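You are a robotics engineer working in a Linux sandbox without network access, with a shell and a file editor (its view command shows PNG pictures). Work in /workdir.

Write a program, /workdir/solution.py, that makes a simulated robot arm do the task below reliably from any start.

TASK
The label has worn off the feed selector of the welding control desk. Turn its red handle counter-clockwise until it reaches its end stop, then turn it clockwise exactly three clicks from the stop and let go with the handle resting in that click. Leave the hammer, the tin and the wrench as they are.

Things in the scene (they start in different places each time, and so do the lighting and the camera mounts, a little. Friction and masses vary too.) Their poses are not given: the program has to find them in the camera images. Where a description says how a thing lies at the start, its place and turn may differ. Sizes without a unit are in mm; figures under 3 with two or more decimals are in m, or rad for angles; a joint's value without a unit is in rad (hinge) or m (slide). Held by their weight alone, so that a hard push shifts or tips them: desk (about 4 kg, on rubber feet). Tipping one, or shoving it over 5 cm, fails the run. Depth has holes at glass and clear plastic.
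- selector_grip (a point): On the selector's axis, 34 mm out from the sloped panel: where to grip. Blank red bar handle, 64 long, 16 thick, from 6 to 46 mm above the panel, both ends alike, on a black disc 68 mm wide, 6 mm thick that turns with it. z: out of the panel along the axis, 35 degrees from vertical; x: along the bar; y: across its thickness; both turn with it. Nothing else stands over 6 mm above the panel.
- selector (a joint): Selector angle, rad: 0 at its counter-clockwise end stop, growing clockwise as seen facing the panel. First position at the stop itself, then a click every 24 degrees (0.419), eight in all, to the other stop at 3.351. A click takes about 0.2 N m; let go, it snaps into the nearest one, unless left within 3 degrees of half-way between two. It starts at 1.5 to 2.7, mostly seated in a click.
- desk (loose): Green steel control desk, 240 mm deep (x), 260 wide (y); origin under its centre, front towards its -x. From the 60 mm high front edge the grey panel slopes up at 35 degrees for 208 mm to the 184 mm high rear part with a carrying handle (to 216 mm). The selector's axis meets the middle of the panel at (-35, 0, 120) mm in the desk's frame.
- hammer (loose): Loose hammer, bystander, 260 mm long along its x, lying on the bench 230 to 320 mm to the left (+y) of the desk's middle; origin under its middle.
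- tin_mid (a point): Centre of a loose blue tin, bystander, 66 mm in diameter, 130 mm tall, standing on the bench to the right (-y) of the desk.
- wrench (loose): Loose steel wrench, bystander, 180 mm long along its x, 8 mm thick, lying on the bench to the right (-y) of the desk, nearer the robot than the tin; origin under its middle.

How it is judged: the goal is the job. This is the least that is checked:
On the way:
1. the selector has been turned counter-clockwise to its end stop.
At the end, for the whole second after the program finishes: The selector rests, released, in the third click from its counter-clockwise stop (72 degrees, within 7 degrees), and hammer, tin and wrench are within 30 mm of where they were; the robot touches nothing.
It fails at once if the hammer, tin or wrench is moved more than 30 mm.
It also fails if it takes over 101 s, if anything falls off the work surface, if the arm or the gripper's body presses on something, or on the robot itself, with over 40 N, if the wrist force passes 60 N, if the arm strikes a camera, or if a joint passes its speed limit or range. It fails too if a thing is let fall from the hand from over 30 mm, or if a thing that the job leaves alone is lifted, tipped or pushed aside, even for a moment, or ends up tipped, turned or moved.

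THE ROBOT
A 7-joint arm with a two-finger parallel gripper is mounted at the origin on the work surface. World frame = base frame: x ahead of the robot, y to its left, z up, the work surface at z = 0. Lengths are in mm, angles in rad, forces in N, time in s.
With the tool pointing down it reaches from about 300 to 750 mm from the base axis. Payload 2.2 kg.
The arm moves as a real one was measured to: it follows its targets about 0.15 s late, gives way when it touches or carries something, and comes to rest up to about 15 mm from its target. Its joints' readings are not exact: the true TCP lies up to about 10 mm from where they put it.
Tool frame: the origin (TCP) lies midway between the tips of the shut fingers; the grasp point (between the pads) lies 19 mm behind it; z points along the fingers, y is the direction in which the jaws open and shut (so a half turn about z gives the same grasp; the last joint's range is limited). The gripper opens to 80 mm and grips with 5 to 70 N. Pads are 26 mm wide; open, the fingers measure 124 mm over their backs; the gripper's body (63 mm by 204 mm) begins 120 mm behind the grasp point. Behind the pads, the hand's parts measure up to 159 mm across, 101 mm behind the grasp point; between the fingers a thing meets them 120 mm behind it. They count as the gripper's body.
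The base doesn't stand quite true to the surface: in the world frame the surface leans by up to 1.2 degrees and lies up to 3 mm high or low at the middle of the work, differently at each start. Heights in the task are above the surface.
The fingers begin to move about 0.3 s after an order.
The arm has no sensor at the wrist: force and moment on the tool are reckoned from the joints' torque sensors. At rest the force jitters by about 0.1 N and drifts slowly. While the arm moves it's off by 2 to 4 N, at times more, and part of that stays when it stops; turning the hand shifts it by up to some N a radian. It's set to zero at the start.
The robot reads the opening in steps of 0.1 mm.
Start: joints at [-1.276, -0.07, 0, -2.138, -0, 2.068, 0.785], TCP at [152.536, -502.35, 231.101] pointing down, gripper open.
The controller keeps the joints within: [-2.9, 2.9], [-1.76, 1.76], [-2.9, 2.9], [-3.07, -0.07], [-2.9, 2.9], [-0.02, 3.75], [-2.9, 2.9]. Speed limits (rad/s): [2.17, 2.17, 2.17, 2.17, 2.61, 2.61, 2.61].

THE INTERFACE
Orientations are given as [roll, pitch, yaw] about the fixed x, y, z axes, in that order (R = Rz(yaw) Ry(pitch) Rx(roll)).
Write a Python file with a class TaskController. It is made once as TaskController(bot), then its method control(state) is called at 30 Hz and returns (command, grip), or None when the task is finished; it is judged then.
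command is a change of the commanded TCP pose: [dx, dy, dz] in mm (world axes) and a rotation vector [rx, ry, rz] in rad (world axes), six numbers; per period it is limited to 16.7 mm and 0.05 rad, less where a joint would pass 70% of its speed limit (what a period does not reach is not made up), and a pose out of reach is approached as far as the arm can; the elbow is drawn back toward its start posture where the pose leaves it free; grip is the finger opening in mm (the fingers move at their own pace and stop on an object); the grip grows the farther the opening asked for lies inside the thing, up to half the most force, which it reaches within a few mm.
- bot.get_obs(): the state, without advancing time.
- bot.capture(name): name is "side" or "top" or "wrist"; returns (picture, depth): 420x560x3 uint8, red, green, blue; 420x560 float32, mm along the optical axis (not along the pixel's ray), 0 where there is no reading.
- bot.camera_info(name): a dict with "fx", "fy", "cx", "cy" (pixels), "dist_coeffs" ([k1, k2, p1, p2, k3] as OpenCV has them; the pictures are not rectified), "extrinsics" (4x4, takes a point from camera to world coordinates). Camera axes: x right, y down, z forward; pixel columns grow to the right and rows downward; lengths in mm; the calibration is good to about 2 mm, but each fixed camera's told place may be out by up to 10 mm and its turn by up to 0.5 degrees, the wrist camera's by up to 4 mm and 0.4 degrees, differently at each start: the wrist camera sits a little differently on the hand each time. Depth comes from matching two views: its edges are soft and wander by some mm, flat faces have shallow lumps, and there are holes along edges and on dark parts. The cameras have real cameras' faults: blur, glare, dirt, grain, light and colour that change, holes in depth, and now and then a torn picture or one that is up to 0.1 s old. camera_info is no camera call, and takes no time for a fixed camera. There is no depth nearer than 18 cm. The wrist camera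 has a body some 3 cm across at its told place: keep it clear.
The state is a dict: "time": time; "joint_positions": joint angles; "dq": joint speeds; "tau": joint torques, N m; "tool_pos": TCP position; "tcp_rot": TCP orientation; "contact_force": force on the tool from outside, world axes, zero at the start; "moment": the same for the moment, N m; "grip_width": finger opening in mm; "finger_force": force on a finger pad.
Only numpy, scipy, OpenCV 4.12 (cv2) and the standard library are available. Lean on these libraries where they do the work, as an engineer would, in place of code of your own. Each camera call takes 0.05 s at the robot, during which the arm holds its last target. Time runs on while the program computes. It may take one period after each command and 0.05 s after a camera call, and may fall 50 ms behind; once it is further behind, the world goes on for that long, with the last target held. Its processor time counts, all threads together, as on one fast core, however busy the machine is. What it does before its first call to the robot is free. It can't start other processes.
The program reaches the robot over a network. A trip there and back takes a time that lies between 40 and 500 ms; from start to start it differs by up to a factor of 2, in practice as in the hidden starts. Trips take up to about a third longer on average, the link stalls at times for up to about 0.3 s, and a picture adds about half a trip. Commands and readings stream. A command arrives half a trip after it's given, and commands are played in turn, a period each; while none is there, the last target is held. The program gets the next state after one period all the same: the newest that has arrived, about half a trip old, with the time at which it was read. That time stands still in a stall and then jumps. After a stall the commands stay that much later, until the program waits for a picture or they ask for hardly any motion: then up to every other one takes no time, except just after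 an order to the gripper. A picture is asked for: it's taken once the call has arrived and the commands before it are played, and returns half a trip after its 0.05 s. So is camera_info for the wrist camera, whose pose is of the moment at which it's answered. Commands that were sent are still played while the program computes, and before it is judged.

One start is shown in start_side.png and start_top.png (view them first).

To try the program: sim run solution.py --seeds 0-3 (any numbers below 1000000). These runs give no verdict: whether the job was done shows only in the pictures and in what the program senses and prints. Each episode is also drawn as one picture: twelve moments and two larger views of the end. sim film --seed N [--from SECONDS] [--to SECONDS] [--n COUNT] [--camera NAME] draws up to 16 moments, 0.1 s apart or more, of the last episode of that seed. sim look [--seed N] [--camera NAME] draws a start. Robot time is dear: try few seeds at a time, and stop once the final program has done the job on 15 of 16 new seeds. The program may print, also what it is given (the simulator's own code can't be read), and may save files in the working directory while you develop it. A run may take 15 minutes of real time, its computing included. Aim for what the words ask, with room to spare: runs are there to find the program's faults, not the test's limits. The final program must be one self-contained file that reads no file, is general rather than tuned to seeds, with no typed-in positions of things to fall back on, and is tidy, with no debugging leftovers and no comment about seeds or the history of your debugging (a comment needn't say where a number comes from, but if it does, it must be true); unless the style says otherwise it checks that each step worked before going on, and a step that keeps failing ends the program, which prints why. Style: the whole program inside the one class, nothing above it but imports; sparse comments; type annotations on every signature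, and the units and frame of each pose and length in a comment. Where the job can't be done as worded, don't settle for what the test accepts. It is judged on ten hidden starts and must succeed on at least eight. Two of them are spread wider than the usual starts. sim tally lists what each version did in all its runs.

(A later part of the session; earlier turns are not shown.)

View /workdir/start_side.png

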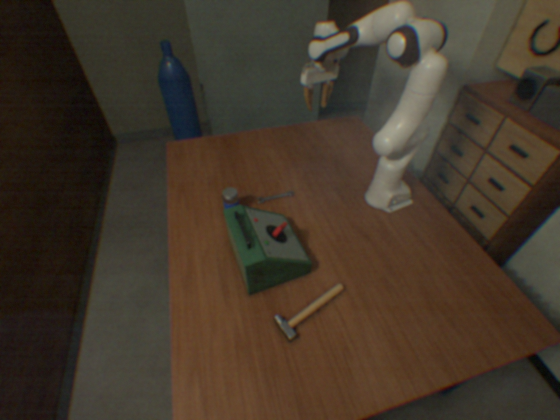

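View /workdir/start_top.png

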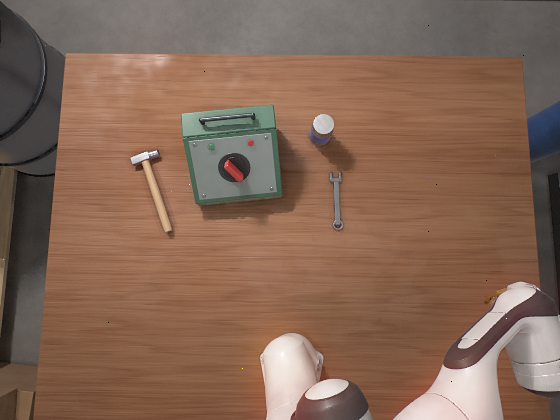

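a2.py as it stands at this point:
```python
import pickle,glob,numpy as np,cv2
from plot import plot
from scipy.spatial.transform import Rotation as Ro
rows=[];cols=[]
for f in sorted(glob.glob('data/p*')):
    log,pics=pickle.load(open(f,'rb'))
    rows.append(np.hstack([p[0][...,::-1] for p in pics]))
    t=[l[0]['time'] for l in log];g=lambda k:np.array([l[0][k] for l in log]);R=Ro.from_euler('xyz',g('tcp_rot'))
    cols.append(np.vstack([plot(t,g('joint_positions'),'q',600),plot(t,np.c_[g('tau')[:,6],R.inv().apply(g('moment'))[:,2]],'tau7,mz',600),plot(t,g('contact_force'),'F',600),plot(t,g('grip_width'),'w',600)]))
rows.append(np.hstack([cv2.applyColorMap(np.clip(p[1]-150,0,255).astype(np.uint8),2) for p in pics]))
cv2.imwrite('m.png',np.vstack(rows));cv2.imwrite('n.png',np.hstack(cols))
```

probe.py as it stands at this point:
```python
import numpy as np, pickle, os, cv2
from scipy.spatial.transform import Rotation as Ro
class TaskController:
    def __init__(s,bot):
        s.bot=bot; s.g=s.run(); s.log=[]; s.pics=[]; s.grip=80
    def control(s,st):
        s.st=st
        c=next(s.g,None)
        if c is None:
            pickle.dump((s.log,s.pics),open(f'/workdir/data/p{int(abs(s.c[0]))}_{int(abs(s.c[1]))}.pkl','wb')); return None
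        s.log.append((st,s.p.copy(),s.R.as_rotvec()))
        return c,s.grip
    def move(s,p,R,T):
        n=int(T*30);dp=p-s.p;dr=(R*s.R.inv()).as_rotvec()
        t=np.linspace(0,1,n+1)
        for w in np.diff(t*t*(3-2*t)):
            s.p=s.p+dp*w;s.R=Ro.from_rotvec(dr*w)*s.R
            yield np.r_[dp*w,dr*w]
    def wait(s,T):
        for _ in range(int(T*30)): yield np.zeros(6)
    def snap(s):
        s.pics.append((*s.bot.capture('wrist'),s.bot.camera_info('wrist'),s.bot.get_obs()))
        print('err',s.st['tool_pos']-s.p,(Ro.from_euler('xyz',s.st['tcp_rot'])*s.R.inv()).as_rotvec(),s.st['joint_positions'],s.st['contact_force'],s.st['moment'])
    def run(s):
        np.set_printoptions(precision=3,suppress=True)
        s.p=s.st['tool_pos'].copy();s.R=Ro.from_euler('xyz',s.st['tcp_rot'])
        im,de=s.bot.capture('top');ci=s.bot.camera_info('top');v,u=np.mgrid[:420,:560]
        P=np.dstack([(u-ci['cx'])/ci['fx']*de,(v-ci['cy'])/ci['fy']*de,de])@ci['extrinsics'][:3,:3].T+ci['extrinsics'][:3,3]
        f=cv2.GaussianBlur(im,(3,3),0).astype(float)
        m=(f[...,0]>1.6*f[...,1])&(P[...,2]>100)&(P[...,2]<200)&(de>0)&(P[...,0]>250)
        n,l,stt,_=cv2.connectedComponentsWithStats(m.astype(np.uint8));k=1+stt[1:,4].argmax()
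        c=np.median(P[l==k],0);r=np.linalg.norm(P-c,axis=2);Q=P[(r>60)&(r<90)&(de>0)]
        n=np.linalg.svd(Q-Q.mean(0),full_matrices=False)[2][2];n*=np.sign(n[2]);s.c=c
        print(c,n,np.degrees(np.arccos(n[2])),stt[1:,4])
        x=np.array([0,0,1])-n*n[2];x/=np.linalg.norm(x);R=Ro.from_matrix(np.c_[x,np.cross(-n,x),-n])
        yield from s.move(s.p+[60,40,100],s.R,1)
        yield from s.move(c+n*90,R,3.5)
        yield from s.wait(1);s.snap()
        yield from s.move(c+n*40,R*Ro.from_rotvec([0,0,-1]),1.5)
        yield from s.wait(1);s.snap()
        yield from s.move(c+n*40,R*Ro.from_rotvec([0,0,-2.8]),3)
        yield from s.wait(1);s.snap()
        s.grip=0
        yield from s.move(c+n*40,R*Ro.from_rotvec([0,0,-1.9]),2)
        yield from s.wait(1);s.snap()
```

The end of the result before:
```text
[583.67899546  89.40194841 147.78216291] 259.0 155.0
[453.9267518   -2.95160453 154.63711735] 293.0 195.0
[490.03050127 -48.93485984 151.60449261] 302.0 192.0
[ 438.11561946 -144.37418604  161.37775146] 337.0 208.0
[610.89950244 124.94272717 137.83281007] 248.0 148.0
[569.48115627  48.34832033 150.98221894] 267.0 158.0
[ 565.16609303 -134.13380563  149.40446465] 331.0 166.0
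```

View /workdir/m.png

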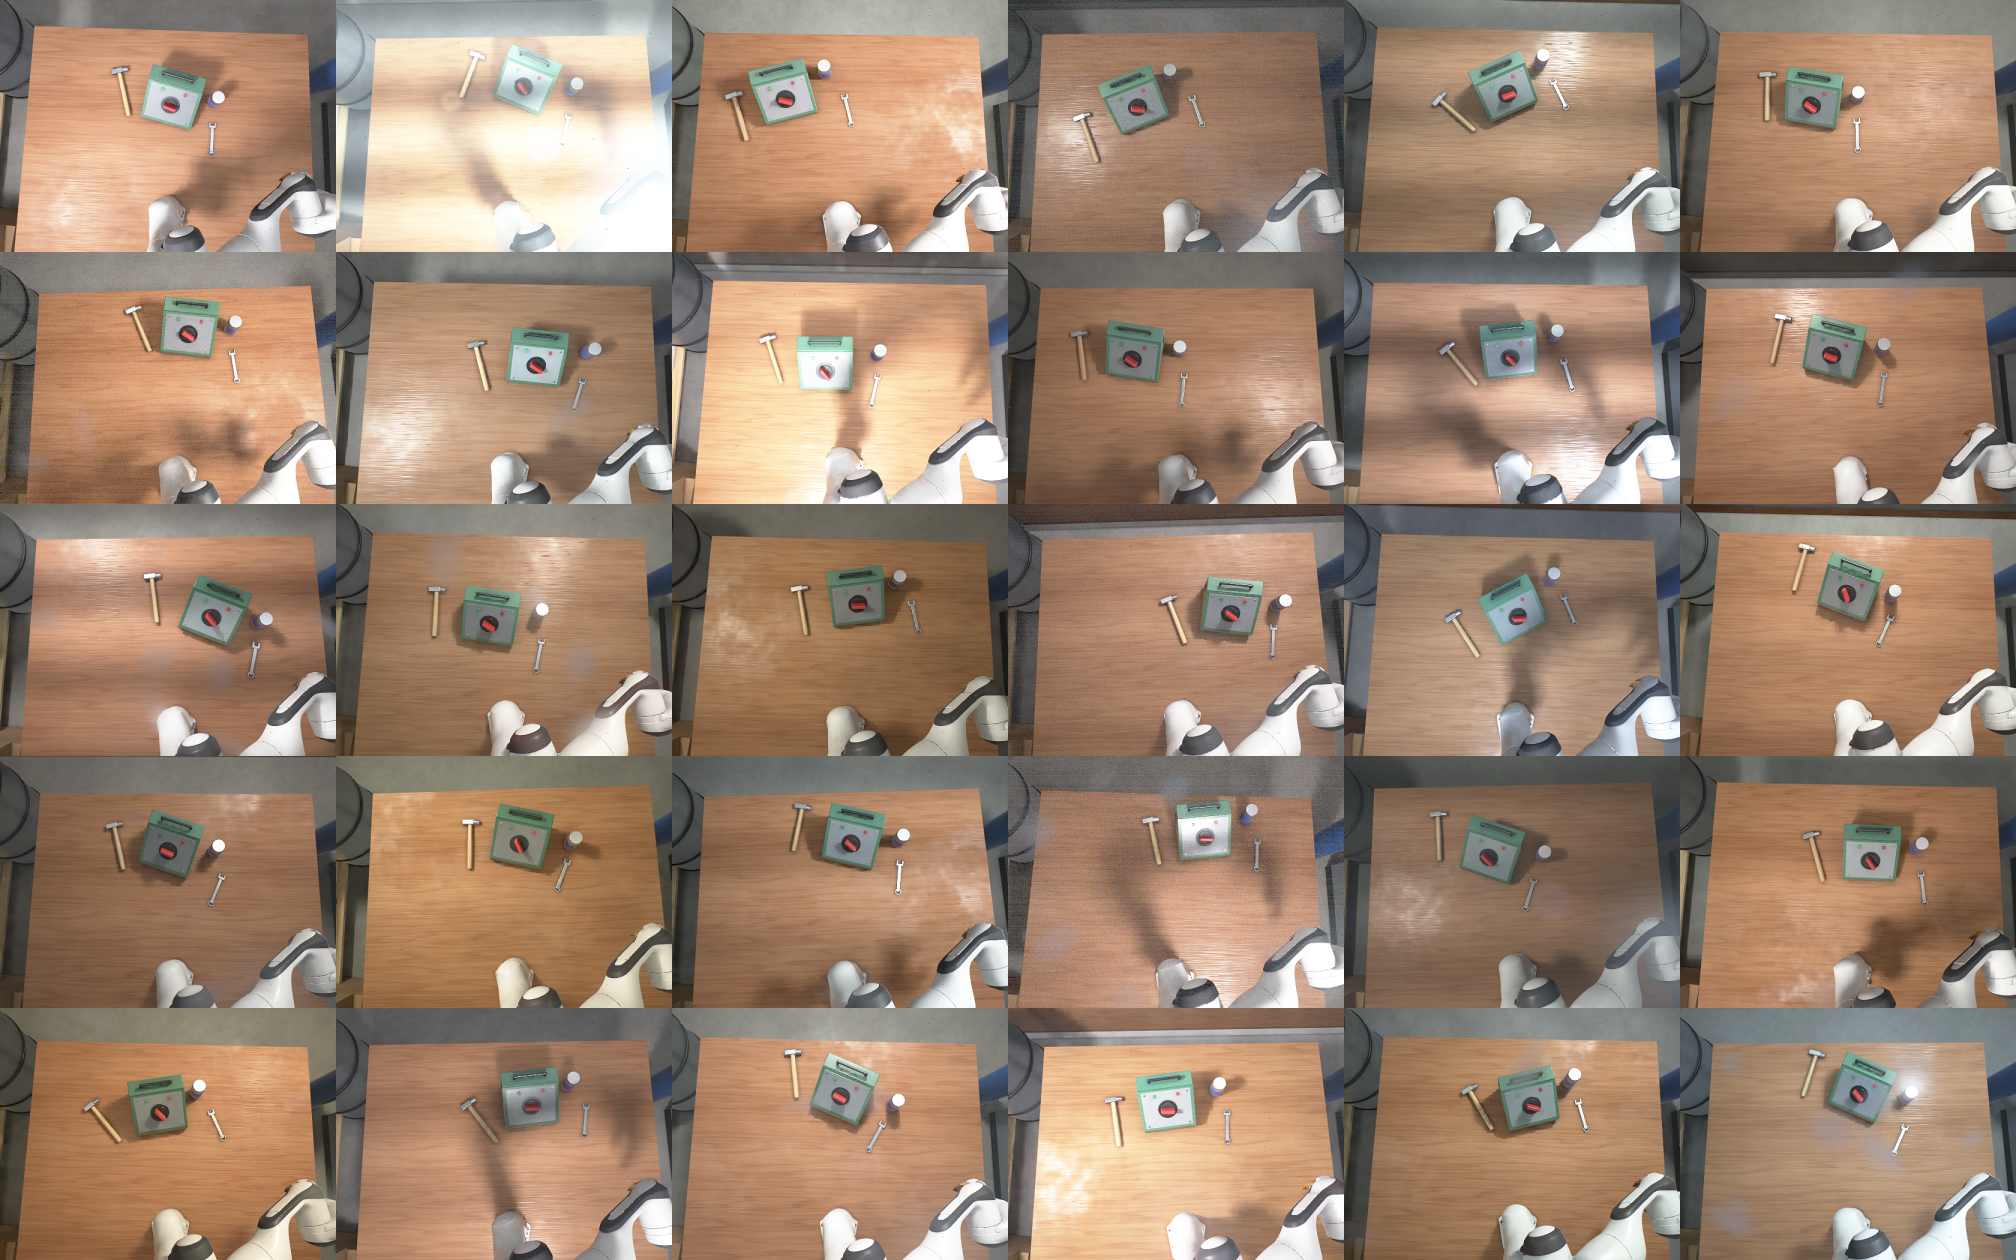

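```bash
cd /workdir; cat > kin.py <<'E'
import numpy as np
from scipy.spatial.transform import Rotation as Ro
from scipy.optimize import least_squares
np.set_printoptions(precision=3,suppress=True,linewidth=150)
DH=[(0,333,0),(0,0,-1),(0,316,1),(82.5,0,1),(-82.5,384,-1),(0,0,1),(88,0,1)]
def fk(q,L=0):
    T=np.eye(4);F=[]
    for (a,d,al),t in zip(DH,q):
        c,s=np.cos(al*np.pi/2),np.sin(al*np.pi/2);C,S=np.cos(t),np.sin(t)
        T=T@np.array([[C,-S,0,a],[S*c,C*c,-s,-s*d],[S*s,C*s,c,c*d],[0,0,0,1]]);F.append(T)
    E=np.eye(4);E[:3,:3]=Ro.from_euler('z',-np.pi/4).as_matrix();E[2,3]=L
    return T@E,F
q0=np.array([-1.276,-0.07,0,-2.138,0,2.068,0.785])
L=fk(q0)[0][2,3]-231.101
lo=np.array([-2.9,-1.76,-2.9,-3.07,-2.9,-.02,-2.9]);hi=np.array([2.9,1.76,2.9,-.07,2.9,3.75,2.9])
if __name__=='__main__':
    print(L,fk(q0,L)[0])
    for x in (400,430,460,500,560):
      for h in (15,60):
        n=np.array([-.574,0,.819]);p=np.array([x,0,148])+n*(h-34)
        for q5 in (0,-.7,-1.2,-1.6):
            def r(q):
                T=fk(q,L)[0];return np.r_[T[:3,3]-p,300*(T[:3,2]+n),100*(q[4]-q5),q[6]]
            l=lo.copy();l[3]=-3.5
            s=least_squares(r,[0,-.3,0,-2.7,q5,3,0],bounds=(l,hi));print(x,h,s.x,round(s.cost,2))
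E
python3 kin.py
```

```text
312.2499318016917 [[   0.291   -0.957   -0.     152.551]
 [  -0.957   -0.291   -0.    -502.401]
 [   0.       0.      -1.     231.101]
 [   0.       0.       0.       1.   ]]
400 15 [ 0.    -0.498 -0.    -3.2    0.     3.313  0.   ] 0.0
400 15 [-0.195 -0.473 -0.048 -3.158 -0.7    3.325  0.   ] 0.0
400 15 [-0.386 -0.43   0.033 -3.073 -1.2    3.37   0.   ] 0.0
400 15 [-0.023 -0.434 -0.357 -2.986 -1.604  3.213  0.   ] 5.79
400 60 [-0.    -0.867  0.    -3.262  0.     3.007  0.   ] 0.0
400 60 [ 0.06  -0.854 -0.337 -3.226 -0.7    2.966  0.   ] 0.0
400 60 [ 0.28  -0.912 -0.677 -3.161 -1.2    2.793  0.   ] 0.0
400 60 [-1.023 -0.677  0.58  -2.996 -1.677  3.75   0.   ] 88.15
430 15 [-0.    -0.374  0.    -3.107 -0.     3.345  0.   ] 0.0
430 15 [-0.267 -0.355  0.054 -3.062 -0.7    3.359  0.   ] 0.0
430 15 [-0.597 -0.335  0.285 -2.971 -1.2    3.424  0.   ] 0.0
430 15 [ 0.024 -0.328 -0.354 -2.882 -1.607  3.221  0.   ] 14.34
430 60 [ 0.    -0.677 -0.    -3.171 -0.     3.105  0.   ] 0.0
430 60 [ 0.052 -0.663 -0.286 -3.132 -0.7    3.074  0.   ] 0.0
430 60 [ 0.279 -0.699 -0.61  -3.062 -1.2    2.937  0.   ] 0.0
430 60 [-1.119 -0.618  0.713 -2.902 -1.65   3.75   0.   ] 37.0
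460 15 [-0.    -0.272  0.    -3.015 -0.     3.354  0.   ] 0.0
460 15 [-0.345 -0.26   0.152 -2.968 -0.7    3.368  0.   ] 0.0
460 15 [-0.776 -0.26   0.492 -2.874 -1.2    3.432  0.   ] 0.0
460 15 [ 0.054 -0.229 -0.348 -2.782 -1.607  3.235  0.   ] 15.01
460 60 [ 0.    -0.531 -0.    -3.081 -0.     3.162  0.   ] 0.0
460 60 [ 0.049 -0.517 -0.253 -3.039 -0.7    3.136  0.   ] 0.0
460 60 [ 0.292 -0.541 -0.58  -2.965 -1.2    3.022  0.   ] 0.0
460 60 [-1.237 -0.57   0.858 -2.806 -1.634  3.75   0.   ] 16.81
500 15 [ 0.    -0.156 -0.    -2.892 -0.     3.348  0.   ] 0.0
500 15 [-0.481 -0.15   0.309 -2.843 -0.7    3.357  0.   ] 0.0
500 15 [-0.985 -0.16   0.73  -2.749 -1.2    3.396  0.   ] 0.0
500 15 [ 0.061 -0.107 -0.321 -2.656 -1.604  3.259  0.   ] 5.99
500 60 [ 0.    -0.374 -0.    -2.961 -0.     3.198  0.   ] 0.0
500 60 [ 0.069 -0.362 -0.245 -2.916 -0.7    3.174  0.   ] 0.0
500 60 [ 0.379 -0.388 -0.623 -2.839 -1.2    3.071  0.   ] 0.0
500 60 [-1.42  -0.527  1.065 -2.675 -1.625  3.75   0.   ] 9.48
560 15 [-0.    -0.005  0.    -2.705 -0.     3.311  0.   ] 0.0
560 15 [ 1.182  0.028 -1.329 -2.654 -0.7    3.307  0.   ] 0.0
560 15 [ 0.266  0.033 -0.477 -2.563 -1.2    3.284  0.   ] 0.0
560 15 [-1.625  0.295  1.44  -2.501 -1.6    3.009  0.   ] 0.0
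560 60 [ 0.    -0.185 -0.    -2.777 -0.     3.203  0.   ] 0.0
560 60 [ 0.251 -0.181 -0.395 -2.731 -0.7    3.176  0.   ] 0.0
560 60 [ 0.802 -0.255 -0.992 -2.651 -1.2    3.06   0.   ] 0.0
560 60 [ 1.239 -0.757 -1.361 -2.612 -1.6    2.583  0.   ] 0.0
```

```bash
cd /workdir; python3 - <<'E'
s=open('probe.py').read()
s=s[:s.index("        yield from s.move(c+n*90")]+'''        yield from s.move(c+n*40+[40,0,60],R,3.5)
        yield from s.move(c+n*30,R,1.5)
        yield from s.wait(1);s.snap()
        c=c+[-50,0,0]
        yield from s.move(c+n*0,R,2)
        yield from s.wait(1);s.snap()
        yield from s.move(c+n*0,R*Ro.from_rotvec([0,0,-2.8]),4)
        yield from s.wait(1);s.snap()
        yield from s.move(c+n*0,R*Ro.from_rotvec([0,0,0]),4)
        yield from s.wait(1);s.snap()
'''
open('probe2.py','w').write(s)
E
mkdir -p old; mv data/p* old; sim run probe2.py --seeds 3; python3 a2.py
```

View /workdir/n.png

```text
seed 3: ran (24.03 s)
  peaks (forces smoothed over 0.04 s; joint_speed as a share of its limit): {'wrist_N': 1.25, 'joint_speed': 0.41}
  printed:
    [452.979  -0.236 153.789] [-0.555 -0.172  0.814] 35.49617748069417 [ 21 268]
    err [-3.024  1.41  -0.546] [0.005 0.017 0.001] [ 0.093 -0.611 -0.101 -3.025  0.705  2.949 -0.18 ] [-1.295  0.141  0.36 ] [-0.386  1.14   0.022]
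    err [ 1.153 -2.987 -2.543] [-0.011  0.01  -0.013] [-0.138 -0.634  0.267 -3.064  1.258  2.887 -0.549] [-1.366 -0.464 -1.159] [-0.397  1.272 -0.021]
    err [18.938  4.722  6.218] [ 0.02   0.044 -0.016] [ 0.172 -0.603 -0.171 -3.066  0.621  2.999 -2.881] [ 0.644 -2.684 -0.559] [-0.659  0.901 -0.013]
    err [18.81  -2.426  5.92 ] [-0.017 -0.018  0.017] [-0.115 -0.582  0.226 -3.013  1.295  2.907 -0.64 ] [-1.141 -0.813 -0.972] [-0.429  1.284 -0.043]
seed 3 drawn, picture: /workdir/pics/film_11_3.png
1 run
```

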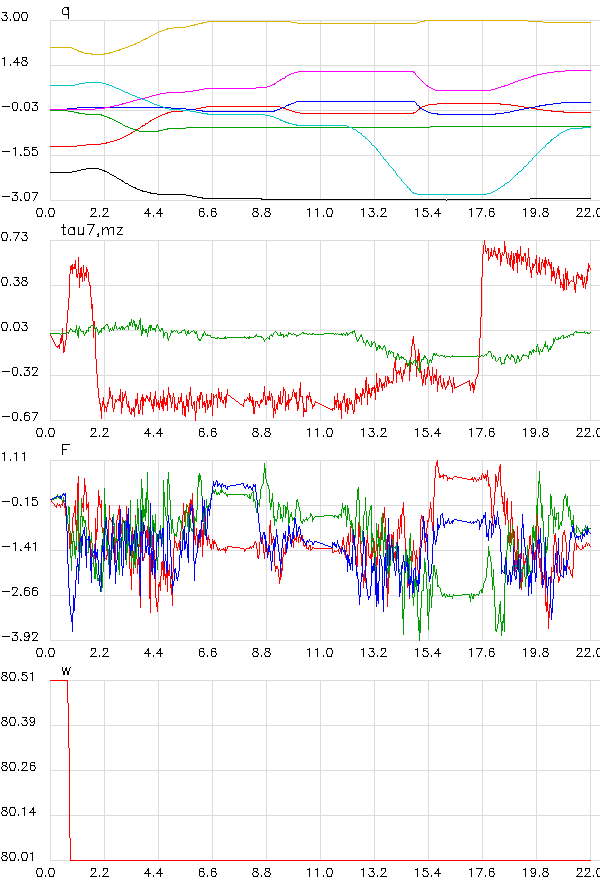

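```bash
cd /workdir; cat > a3.py <<'E'
import pickle,glob,numpy as np,cv2,time
from scipy.spatial.transform import Rotation as Ro
np.set_printoptions(precision=2,suppress=True,linewidth=170)
def cloud(de,ci):
    v,u=np.mgrid[:420,:560];K=np.array([[ci['fx'],0,ci['cx']],[0,ci['fy'],ci['cy']],[0,0,1]])
    r=cv2.undistortPoints(np.dstack([u,v]).reshape(-1,1,2).astype(np.float32),K,np.asarray(ci['dist_coeffs'])).reshape(420,560,2)
    P=np.dstack([r*de[...,None],de])@ci['extrinsics'][:3,:3].T+ci['extrinsics'][:3,3];P[de==0]=np.nan;return P
def plane(Q):
    k=np.ones(len(Q),bool)
    for _ in range(5):
        c=Q[k].mean(0);n=np.linalg.eigh(np.cov(Q[k].T))[1][:,0];d=np.abs((Q-c)@n);k=d<max(3.5*np.median(d),1)
    return c,n*np.sign(n[2]),np.median(d)
ims=[]
for f in sorted(glob.glob('old/p*'))+glob.glob('data/p*'):
    log,pics=pickle.load(open(f,'rb'));print(f);row=[]
    for i,(im,de,ci,st) in enumerate(pics):
        P=cloud(de,ci);R=Ro.from_euler('xyz',st['tcp_rot'])
        if i==0:
            ff=im.astype(float);m=(ff[...,0]>1.4*ff[...,1])&(np.abs(P[...,2]-150)<25)&(de>210)&(np.linalg.norm(P-st['tool_pos'],axis=2)<120);c=np.median(P[m],0);n=-R.as_matrix()[:,2];c=c-46*n
        for it in range(2):
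            d=P-c;h=d@n;r=np.linalg.norm(d-h[...,None]*n,axis=2)
            c0,n,res=plane(P[(r>48)&(r<95)&(np.abs(h)<15)]);c=c+n*((c0-c)@n)
            h=(P-c)@n;m=(r<48)&(h>38)&(h<54)
            x=np.array([0,0,1])-n*n[2];x/=np.linalg.norm(x);y=np.cross(-n,x)
            Q=(P[m]-c)@np.c_[x,y];mu=Q.mean(0);w,V=np.linalg.eigh(np.cov(Q.T));c=c+mu[0]*x+mu[1]*y
        print(c,n*100,'tilt %.1f res %.2f ang %.1f h %.1f'%(np.degrees(np.arccos(n[2])),res,np.degrees(np.arctan2(V[1,1],V[0,1]))%180,np.median(h[m])),np.sqrt(12*w),m.sum())
        o=np.zeros((300,300,3),np.uint8);ok=(r<48)&(h>15);Z=((P[ok]-c)@np.c_[x,y]*3+150).astype(int).clip(0,299)
        col=cv2.applyColorMap(np.clip((h[ok]-15)*6.5,0,255).astype(np.uint8)[:,None],2)[:,0]
        for z,cc in zip(Z,col): cv2.circle(o,(int(z[1]),299-int(z[0])),1,cc.tolist(),-1)
        row.append(o)
    ims.append(np.hstack(row))
cv2.imwrite('m.png',np.vstack(ims))
E
python3 a3.py
```

View /workdir/m.png

```text
old/p563_131.pkl
[ 584.45 -136.74  131.17] [-51.04  26.62  81.77] tilt 35.1 res 0.52 ang 96.0 h 44.9 [15.33 60.97] 1094
[ 584.23 -132.18  129.52] [-50.87  26.29  81.98] tilt 34.9 res 0.49 ang 96.7 h 45.0 [15.41 61.63] 1555
[ 581.54 -132.36  127.82] [-51.09  26.57  81.76] tilt 35.2 res 0.47 ang 97.0 h 45.0 [15.79 60.74] 1564
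[ 588.   -123.08  128.89] [-50.91  26.58  81.86] tilt 35.1 res 0.49 ang 99.6 h 44.9 [16.84 38.28] 1005
old/p567_51.pkl
[597.44  51.48 129.17] [-58.8   -3.75  80.8 ] tilt 36.1 res 0.53 ang 122.2 h 44.8 [14.76 60.44] 998
[595.16  56.59 127.73] [-58.95  -4.37  80.66] tilt 36.2 res 0.50 ang 118.6 h 45.1 [21.55 61.71] 1395
[589.22  54.49 123.24] [-58.81  -4.74  80.74] tilt 36.2 res 0.49 ang 121.3 h 44.9 [15.39 62.06] 1416
[595.92  69.09 129.04] [-58.92  -4.29  80.69] tilt 36.2 res 0.50 ang 132.8 h 44.9 [15.93 39.94] 748
old/p610_124.pkl
[640.66 126.14 125.65] [-57.79  -0.6   81.61] tilt 35.3 res 0.53 ang 144.9 h 45.3 [14.04 60.77] 1017
[637.23 128.26 123.91] [-57.59  -0.9   81.75] tilt 35.2 res 0.50 ang 142.8 h 45.3 [20.89 61.05] 1585
[634.71 125.54 122.12] [-57.94  -0.82  81.5 ] tilt 35.4 res 0.48 ang 141.7 h 45.2 [19.1  62.59] 1569
[643.64 135.79 128.52] [-57.7   -0.75  81.67] tilt 35.2 res 0.50 ang 154.8 h 45.2 [15.42 42.53] 868
data/p452_0.pkl
[472.15   5.72 124.88] [-57.15 -17.1   80.26] tilt 36.6 res 0.50 ang 95.1 h 45.0 [15.55 62.73] 1616
[469.76   5.09 123.31] [-56.61 -16.85  80.69] tilt 36.2 res 0.50 ang 95.0 h 45.0 [15.48 61.49] 1881
[469.54   3.47 122.73] [-57.69 -16.72  79.95] tilt 36.9 res 0.48 ang 96.7 h 44.9 [18.11 61.7 ] 1684
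[469.8    4.07 123.09] [-56.58 -16.78  80.73] tilt 36.2 res 0.49 ang 96.2 h 45.1 [16.45 61.62] 1820
```

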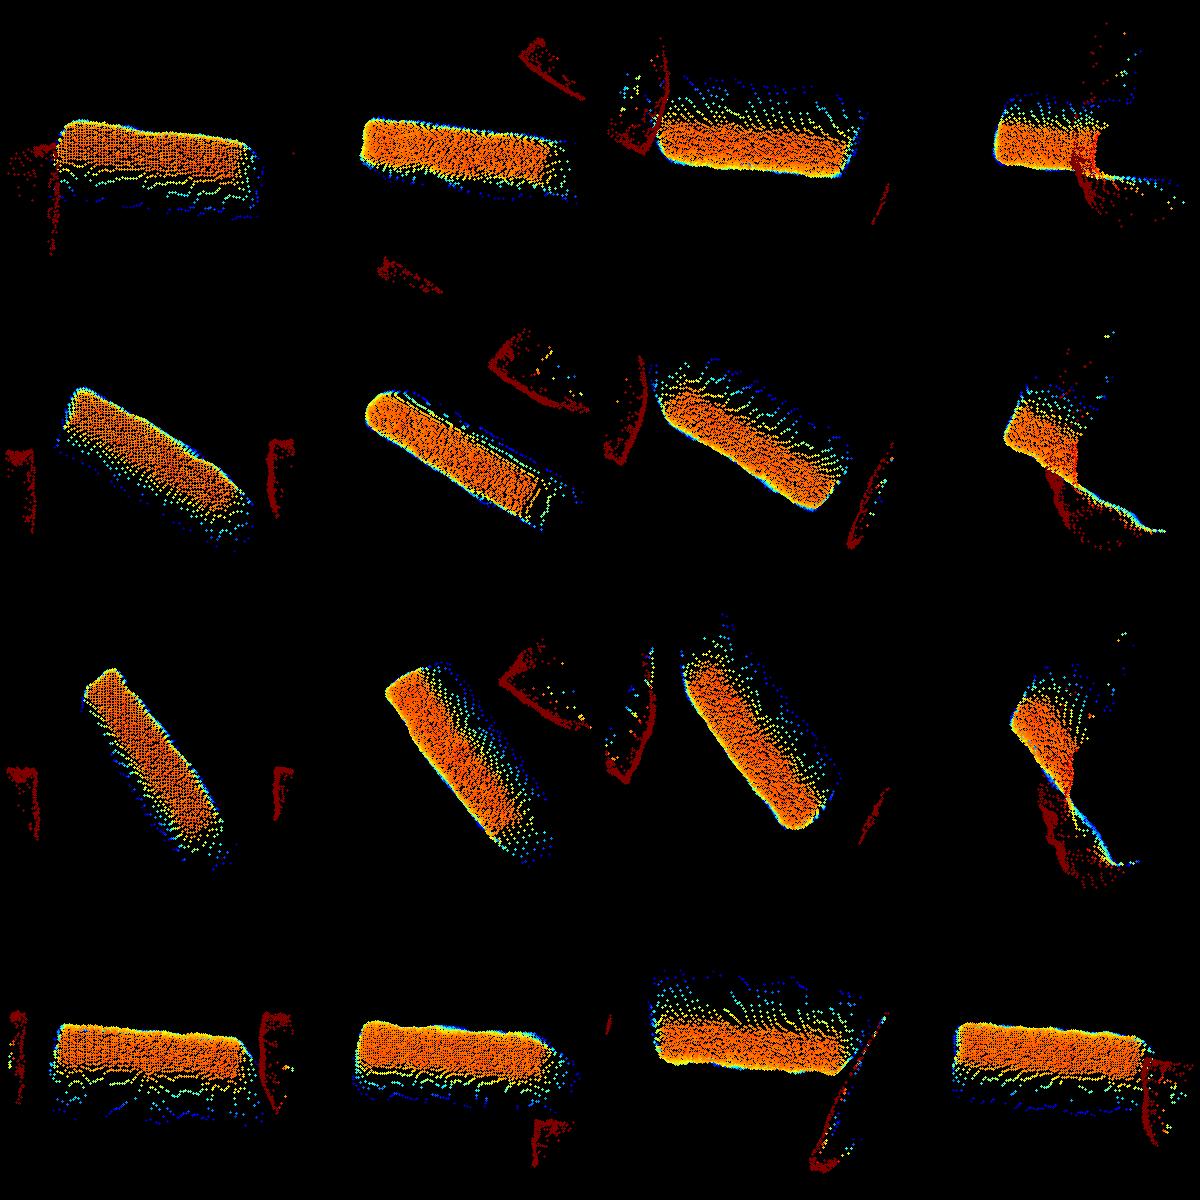

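```bash
cd /workdir; cat > solution.py <<'E'
from collections.abc import Generator
from typing import Any

import cv2
import numpy as np
from scipy import ndimage
from scipy.spatial.transform import Rotation


class TaskController:
    """Feels for the selector's counter-clockwise stop, then sets it three clicks clockwise.

    Lengths are in mm and angles in rad. Points and directions are in the world frame unless
    a comment says otherwise. Panel frame: origin where the selector's axis meets the panel,
    x up the slope, z into the panel. Bar angle and hand roll are about that z, from that x,
    so they grow clockwise. Heights are along the panel's outward normal, from its face.
    """

    Steps = Generator[np.ndarray, None, Any]  # yields [dx, dy, dz, rx, ry, rz], world axes

    RATE = 30.0  # Hz
    SLOPE = np.radians(35.0)
    CLICK = np.radians(24.0)
    CLICKS_WANTED = 3
    BAR_LENGTH, BAR_THICKNESS, BAR_TOP = 64.0, 16.0, 46.0  # mm; the top is a height
    GRIP_HEIGHT, LOOK_HEIGHT = 17.0, 80.0  # mm, heights of the TCP
    PAD_SETBACK = 19.0  # mm, from the TCP back along tool z to the grasp point
    OPEN, SHUT = 80.0, 8.0  # mm, finger openings asked for
    SHOULDER = np.array([0.0, 0.0, 333.0])  # mm, world
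    WRIST_SETBACK = 312.0  # mm, from the TCP back along tool z to the level of joint 6
    MIN_WRIST_REACH = 265.0  # mm from the shoulder; any nearer, the elbow meets its limit
    LAST_JOINT_LIMIT = 2.7  # rad
    FEEL_SPEED = 0.3  # rad/s
    TRIES = 3

    def __init__(self, bot: Any) -> None:
        self.bot = bot
        self.state: dict = {}
        self.grip = self.OPEN
        self.attitude = Rotation.identity()  # commanded tool orientation before roll, world
        self.roll = 0.0  # rad, commanded, about tool z
        self.centre = np.zeros(3)  # mm, world: origin of the panel frame
        self.normal = np.array([0.0, 0.0, 1.0])  # world, out of the panel
        self.views: list[tuple[np.ndarray, np.ndarray, np.ndarray]] = []
        self.rays: dict[str, np.ndarray] = {}
        self.steps = self.run()

    def control(self, state: dict) -> tuple[np.ndarray, float] | None:
        self.state = state
        command = next(self.steps, None)
        return None if command is None else (command, self.grip)

    # The job

    def run(self) -> Steps:
        try:
            self.find_desk()
            bar = yield from self.survey()
            stop = yield from self.find_stop(bar)
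            yield from self.set_clicks(stop)
        except RuntimeError as error:
            print(f"Giving up: {error}")
            if self.grip != self.OPEN:
                yield from self.let_go()

    def survey(self) -> Steps:
        """Looks at the bar from three rolls and returns its angle."""
        self.attitude = Rotation.from_euler("xyz", self.state["tcp_rot"])
        position, attitude = self.hand_pose(self.LOOK_HEIGHT)
        yield from self.glide(position + [0.0, 0.0, 110.0], attitude, 0.0, 220.0)  # mm, world z
        yield from self.settle()
        bar = yield from self.look(0.0, 0.0)
        bar = self.most_room_to_unwind(bar)
        yield from self.look(bar - 2.0, bar)
        return (yield from self.look(bar, bar))

    def find_stop(self, bar: float) -> Steps:
        """Turns the bar to its counter-clockwise stop and returns its angle there."""
        for _ in range(self.TRIES):
            yield from self.take_hold(bar)
            blocked = yield from self.unwind()
            yield from self.let_go()
            bar = yield from self.look(self.roll, self.roll)
            if blocked:
                return bar
            bar = self.most_room_to_unwind(bar)
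            bar = yield from self.look(bar, bar)
        raise RuntimeError("the counter-clockwise stop was not felt")

    def set_clicks(self, stop: float) -> Steps:
        """Turns the bar from its stop (rad, panel frame) and checks where it comes to rest."""
        goal, bar = stop + self.CLICKS_WANTED * self.CLICK, stop
        for _ in range(self.TRIES):
            yield from self.take_hold(bar)
            yield from self.turn(goal - bar)
            yield from self.let_go()
            bar = yield from self.look(self.roll, goal)
            if abs(bar - goal) < np.radians(6.0):
                print(f"Done: the handle rests {np.degrees(bar - stop):.1f} degrees from its stop")
                return
        raise RuntimeError(f"the handle rests {np.degrees(bar - stop):.0f} degrees from its stop")

    def most_room_to_unwind(self, bar: float) -> float:
        """Of the rolls that fit the bar, the most clockwise one that the last joint allows."""
        highest = self.roll + self.LAST_JOINT_LIMIT - self.state["joint_positions"][6]
        return highest - (highest - bar) % np.pi

    # Handling the bar

    def take_hold(self, bar: float) -> Steps:
        for _ in range(self.TRIES):
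            yield from self.place(self.BAR_TOP + 12.0, bar, 4.0)
            yield from self.place(self.GRIP_HEIGHT, bar, 1.5)
            yield from self.set_fingers(self.SHUT)
            if abs(self.state["grip_width"] - self.BAR_THICKNESS) < 6.0:
                return
            yield from self.let_go()
            bar = yield from self.look(bar, bar)
        raise RuntimeError("the fingers did not close on the handle")

    def let_go(self) -> Steps:
        yield from self.set_fingers(self.OPEN)
        yield from self.glide(*self.hand_pose(self.LOOK_HEIGHT), self.roll, 80.0)
        yield from self.settle()

    def unwind(self) -> Steps:
        """Turns counter-clockwise; returns True at the stop, False if the last joint runs out."""
        width = self.state["grip_width"]
        twists = []
        while self.state["joint_positions"][6] > -self.LAST_JOINT_LIMIT + 0.1:
            yield self.twist(-self.FEEL_SPEED / self.RATE)
            twists.append(-self.state["moment"] @ self.normal)
            if len(twists) > 30 and (np.mean(twists[-3:]) - np.mean(twists[-30:-15]) > 0.9
                                     or self.state["grip_width"] > width + 2.0):
                yield from self.settle()
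                return True
        yield from self.settle()
        return False

    def turn(self, angle: float) -> Steps:
        for share in self.ease(abs(angle) / 0.45):
            yield self.twist(share * angle)
        yield from self.settle()

    def twist(self, angle: float) -> np.ndarray:
        """One period's command that rolls the hand by an angle."""
        self.roll += angle
        return np.r_[np.zeros(3), self.attitude.apply([0.0, 0.0, angle])]

    def set_fingers(self, opening: float) -> Steps:
        """Orders an opening (mm) and waits until the fingers have moved and stopped."""
        self.grip = opening
        start = self.state["grip_width"]
        widths = []
        for _ in range(int(4 * self.RATE)):
            yield np.zeros(6)
            widths.append(self.state["grip_width"])
            if abs(widths[-1] - start) > 20.0 and len(widths) > 12 and np.ptp(widths[-12:]) < 0.3:
                return

    # Moving the arm

    def hand_pose(self, height: float) -> tuple[np.ndarray, Rotation]:
        """TCP position (mm, world) and attitude (world) at a height on the selector's axis.

        Close to the base the hand leans towards the vertical, to spare the elbow.
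        """
        pads = self.centre + (height + self.PAD_SETBACK) * self.normal  # mm, world
        for lean in np.radians(np.arange(0.0, 15.0, 0.5)):
            attitude = self.panel_frame(self.normal) * Rotation.from_euler("y", -lean)
            along = attitude.apply([0.0, 0.0, 1.0])
            position = pads + self.PAD_SETBACK * along
            wrist = position - self.WRIST_SETBACK * along
            if np.linalg.norm(wrist - self.SHOULDER) >= self.MIN_WRIST_REACH:
                break
        return position, attitude

    def place(self, height: float, roll: float, tolerance: float) -> Steps:
        """Brings the TCP to a height on the selector's axis, aiming at a tolerance (mm)."""
        position, attitude = self.hand_pose(height)
        for _ in range(self.TRIES):
            yield from self.glide(position, attitude, roll, 80.0)
            yield from self.settle()
            miss = np.linalg.norm(position - self.state["tool_pos"])
            actual = Rotation.from_euler("xyz", self.state["tcp_rot"])
            skew = (actual * self.commanded().inv()).magnitude()
            if skew > 0.06:
                # The controller drops whatever it cannot reach, so start from the real pose.
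                self.attitude = actual * Rotation.from_euler("z", -self.roll)
            elif miss < tolerance:
                return
        if miss > tolerance + 5.0 or skew > 0.1:
            raise RuntimeError(f"the hand stays {miss:.0f} mm and {skew:.2f} rad off its target")

    def glide(self, position: np.ndarray, attitude: Rotation, roll: float, speed: float) -> Steps:
        """Moves from rest, in an arc round the base, to a pose (mm, world) at a speed (mm/s)."""
        here = np.array(self.state["tool_pos"])
        ends = np.array([[np.hypot(p[0], p[1]), np.arctan2(p[1], p[0]), p[2]] for p in (here, position)])
        swing = (attitude * self.attitude.inv()).as_rotvec()
        spin = roll - self.roll
        seconds = max(np.linalg.norm(position - here) / speed, np.linalg.norm(swing) / 0.5, abs(spin) / 0.9)
        polar = ends[0].copy()
        for share in self.ease(seconds):
            polar += share * (ends[1] - ends[0])
            there = np.array([polar[0] * np.cos(polar[1]), polar[0] * np.sin(polar[1]), polar[2]])
            before = self.commanded()
            self.attitude = Rotation.from_rotvec(share * swing) * self.attitude
            self.roll += share * spin
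            yield np.r_[there - here, (self.commanded() * before.inv()).as_rotvec()]
            here = there

    def settle(self) -> Steps:
        self.bot.camera_info("wrist")  # answers only once the queued commands are played
        for period in range(int(1.5 * self.RATE)):
            yield np.zeros(6)
            if period >= 5 and np.abs(self.state["dq"]).max() < 0.015:
                return

    def commanded(self) -> Rotation:
        return self.attitude * Rotation.from_euler("z", self.roll)

    def ease(self, seconds: float) -> np.ndarray:
        """Each period's share of a move that starts and ends smoothly."""
        t = np.linspace(0.0, 1.0, int(max(seconds, 0.3) * self.RATE) + 1)
        return np.diff(t * t * (3.0 - 2.0 * t))

    # Seeing

    def find_desk(self) -> None:
        """Finds the panel frame roughly: the largest face that has the panel's slope and level."""
        for name in ("top", "top", "top", "side", "side"):
            points = self.scan(name)
            known = np.isfinite(points[..., 2])
            weight = cv2.GaussianBlur(known.astype(float), (0, 0), 2.5)
            smooth = cv2.GaussianBlur(np.nan_to_num(points), (0, 0), 2.5) / (weight[..., None] + 1e-9)
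            normals = np.cross(np.gradient(smooth, axis=0), np.gradient(smooth, axis=1))
            tilt = np.arctan2(np.hypot(normals[..., 0], normals[..., 1]), np.abs(normals[..., 2]))
            level = np.abs(points[..., 2] - 120.0) < 70.0  # mm, world z
            face = points[self.largest(level & (np.abs(tilt - self.SLOPE) < 0.25))]
            if len(face) < 500:
                continue
            found = self.find_bar(points, *self.fit_plane(face), 75.0, 28.0)
            if found is not None:
                self.centre, self.normal = found[:2]
                return
        raise RuntimeError("no sloped panel with a handle is in view")

    def look(self, roll: float, expected: float) -> Steps:
        """Refines the panel frame; returns the bar's angle, taken nearest to the expected one."""
        for attempt in range(5):
            yield from self.place(self.LOOK_HEIGHT + 12.0 * attempt, roll, 12.0)
            found = self.find_bar(self.scan("wrist"), self.centre, self.normal, 70.0, 38.0)
            if found is None:
                continue
            centre, normal, angle, size = found
            if np.abs(size - [self.BAR_THICKNESS, self.BAR_LENGTH - 2.0]).max() < 6.0:
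                self.merge_view(centre, normal)
                return expected + (angle - expected + np.pi / 2) % np.pi - np.pi / 2
        raise RuntimeError("the wrist camera does not show the whole handle")

    def merge_view(self, centre: np.ndarray, normal: np.ndarray) -> None:
        """Fits the centre (mm, world) to all views, with the camera's offset (mm, tool x and y)."""
        tool_axes = Rotation.from_euler("xyz", self.state["tcp_rot"]).as_matrix()[:, :2]
        self.views.append((centre, normal, tool_axes))
        centres, normals, axes = zip(*self.views)
        rows = [np.c_[np.eye(3), xy] for xy in axes] + [np.c_[np.zeros((2, 3)), 0.25 * np.eye(2)]]
        self.centre = np.linalg.lstsq(np.vstack(rows), np.r_[np.ravel(centres), 0.0, 0.0], rcond=None)[0][:3]
        total = np.sum(normals, axis=0)
        self.normal = total / np.linalg.norm(total)

    def find_bar(self, points: np.ndarray, centre: np.ndarray, normal: np.ndarray, radius: float,
                 floor: float) -> tuple[np.ndarray, np.ndarray, float, np.ndarray] | None:
        """Measures what stands above a height (floor, mm) within a radius (mm) of a guessed axis.

        Returns the panel frame's origin (mm, world), its normal (world), the bar's angle
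        (modulo a half turn) and the thickness and length of its top face (mm).
        """
        for _ in range(2):
            local = (points - centre) @ self.panel_frame(normal).as_matrix()  # mm, panel frame
            off_axis = np.hypot(local[..., 0], local[..., 1])
            ring = points[(off_axis > 48.0) & (off_axis < 90.0) & (np.abs(local[..., 2]) < 30.0)]
            if len(ring) < 200:
                return None
            centre, normal = self.fit_plane(ring)
            frame = self.panel_frame(normal)
            height = (points - centre) @ normal
            top = points[self.largest((off_axis < radius) & (height > floor) & (height < self.BAR_TOP + 8.0))]
            if len(top) < 30 or abs(np.arccos(normal[2]) - self.SLOPE) > 0.1:
                return None
            flat = frame.inv().apply(top - centre)[:, :2]  # mm, panel x and y
            centre = centre + frame.apply(np.r_[flat.mean(axis=0), 0.0])
        spread, axes = np.linalg.eigh(np.cov(flat.T))
        return centre, normal, float(np.arctan2(axes[1, 1], axes[0, 1])), np.sqrt(12.0 * spread)

    def scan(self, name: str) -> np.ndarray:
        """A camera's depth picture as points (mm, world), NaN where there is no reading."""
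        depth = self.bot.capture(name)[1]
        info = self.bot.camera_info(name)
        if name not in self.rays:
            matrix = np.array([[info["fx"], 0.0, info["cx"]], [0.0, info["fy"], info["cy"]], [0.0, 0.0, 1.0]])
            pixels = np.dstack(np.indices(depth.shape)[::-1]).reshape(-1, 1, 2).astype(float)
            flat = cv2.undistortPoints(pixels, matrix, np.asarray(info["dist_coeffs"], float))
            self.rays[name] = np.dstack([flat.reshape(*depth.shape, 2), np.ones(depth.shape)])
        pose = np.asarray(info["extrinsics"])  # camera to world, mm
        return (self.rays[name] * np.where(depth > 0, depth, np.nan)[..., None]) @ pose[:3, :3].T + pose[:3, 3]

    @staticmethod
    def fit_plane(points: np.ndarray) -> tuple[np.ndarray, np.ndarray]:
        """A point (mm, world) and the upward normal of the plane through most of the points."""
        kept = points
        for _ in range(5):
            middle = kept.mean(axis=0)
            normal = np.linalg.eigh(np.cov(kept.T))[1][:, 0]
            gap = np.abs((points - middle) @ normal)
            kept = points[gap < max(3.5 * np.median(gap), 1.0)]
        return middle, normal * np.sign(normal[2])

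    @staticmethod
    def largest(mask: np.ndarray) -> np.ndarray:
        labels, count = ndimage.label(mask)
        return labels == 1 + np.bincount(labels.ravel())[1:].argmax() if count else mask

    @staticmethod
    def panel_frame(normal: np.ndarray) -> Rotation:
        """The panel frame's orientation in the world."""
        up = np.array([0.0, 0.0, 1.0]) - normal[2] * normal
        up /= np.linalg.norm(up)
        return Rotation.from_matrix(np.c_[up, np.cross(up, normal), -normal])
E
cat > wrap.txt <<'E'

import pickle
_B=TaskController
class TaskController(_B):
    def __init__(s,bot):
        super().__init__(bot); s.log=[]; s.ph='';s.pics=[];s.id=None
        np.set_printoptions(precision=2,suppress=True,linewidth=170)
    def control(s,st):
        r=super().control(st)
        if r is None:
            print('id',s.id);pickle.dump((s.log,s.pics),open(f'/workdir/logs/{s.id}.pkl','wb'))
        else: s.log.append((st,s.roll,s.ph,s.normal,s.centre,r))
        return r
    def find_bar(s,*a):
        f=super().find_bar(*a)
        if f is None: print('  no bar')
        else:
            if s.id is None: s.id='%d_%d'%(f[0][0],f[0][1])
            if f is not None: print('  %.1f see'%s.state['time'],f[0],f[1],'ang %.1f'%(np.degrees(f[2])%180),f[3],'roll %.0f'%np.degrees(s.roll),'q457',s.state['joint_positions'][[3,4,6]])
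        return f
    def set_fingers(s,o):
        s.ph='fing';e=s.panel_frame(s.normal).inv().apply(s.state['tool_pos']-s.centre)
        yield from super().set_fingers(o);s.ph=''
        print('  %.1f fingers'%s.state['time'],o,'w %.1f ff %.1f'%(s.state['grip_width'],s.state['finger_force']),'tcp',e,'roll %.0f'%np.degrees(s.roll),'q457',s.state['joint_positions'][[3,4,6]])
    def unwind(s,*a):
        s.ph='unw';r=yield from super().unwind(*a);s.ph='';print('  unwind',r);return r
    def turn(s,*a):
        p=s.ph;s.ph='turn';r=yield from super().turn(*a);s.ph=p;return r
E
cat > t1.py <<'E'
import pickle,numpy as np,time
from solution import TaskController as T
np.set_printoptions(precision=2,suppress=True)
for k in range(7):
  d=pickle.load(open(f'data/g{k}.pkl','rb'))
  for cam in('top','side'):
    class B:
        def capture(s,n): return d[cam][:2]
        def camera_info(s,n): return d[cam][2]
    c=T(B());t=time.time()
    try: c.find_desk();print(cam,c.centre,c.normal,round(time.time()-t,2))
    except RuntimeError as e: print(cam,e)
a=c.panel_frame(c.normal);print(a.as_matrix())
c.centre=np.array([410,0,120.]);c.normal=np.array([-.574,0,.819]);print(c.hand_pose(17)[1].as_matrix())
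E
python3 t1.py
```

```text
top [601.82  95.09 118.56] [-0.55 -0.11  0.83] 0.08
side [607.96  79.08 113.27] [-0.54 -0.12  0.83] 0.06
top [468.84   4.66 127.83] [-0.56 -0.17  0.81] 0.07
side [468.7   10.67 122.26] [-0.56 -0.17  0.81] 0.06
top [501.81 -47.37 122.06] [-0.57 -0.03  0.82] 0.07
side no sloped panel with a handle is in view
top [ 453.61 -151.67  134.46] [-0.53  0.23  0.82] 0.06
side [ 438.33 -152.45  109.82] [-0.5   0.19  0.84] 0.06
top [624.03 122.45 110.72] [-0.54  0.01  0.84] 0.06
side [633.4  123.39 117.24] [-0.56  0.01  0.83] 0.06
top [586.78  54.02 120.74] [-0.57 -0.05  0.82] 0.06
side [587.71  56.8  118.97] [-0.58 -0.06  0.81] 0.06
top [ 576.02 -146.18  124.87] [-0.49  0.27  0.83] 0.06
side [ 580.98 -118.94  130.28] [-0.48  0.26  0.84] 0.05
[[ 0.73 -0.48  0.48]
 [-0.4  -0.88 -0.26]
 [ 0.55  0.   -0.84]]
[[ 0.89 -0.    0.46]
 [ 0.   -1.   -0.  ]
 [ 0.46  0.   -0.89]]
```

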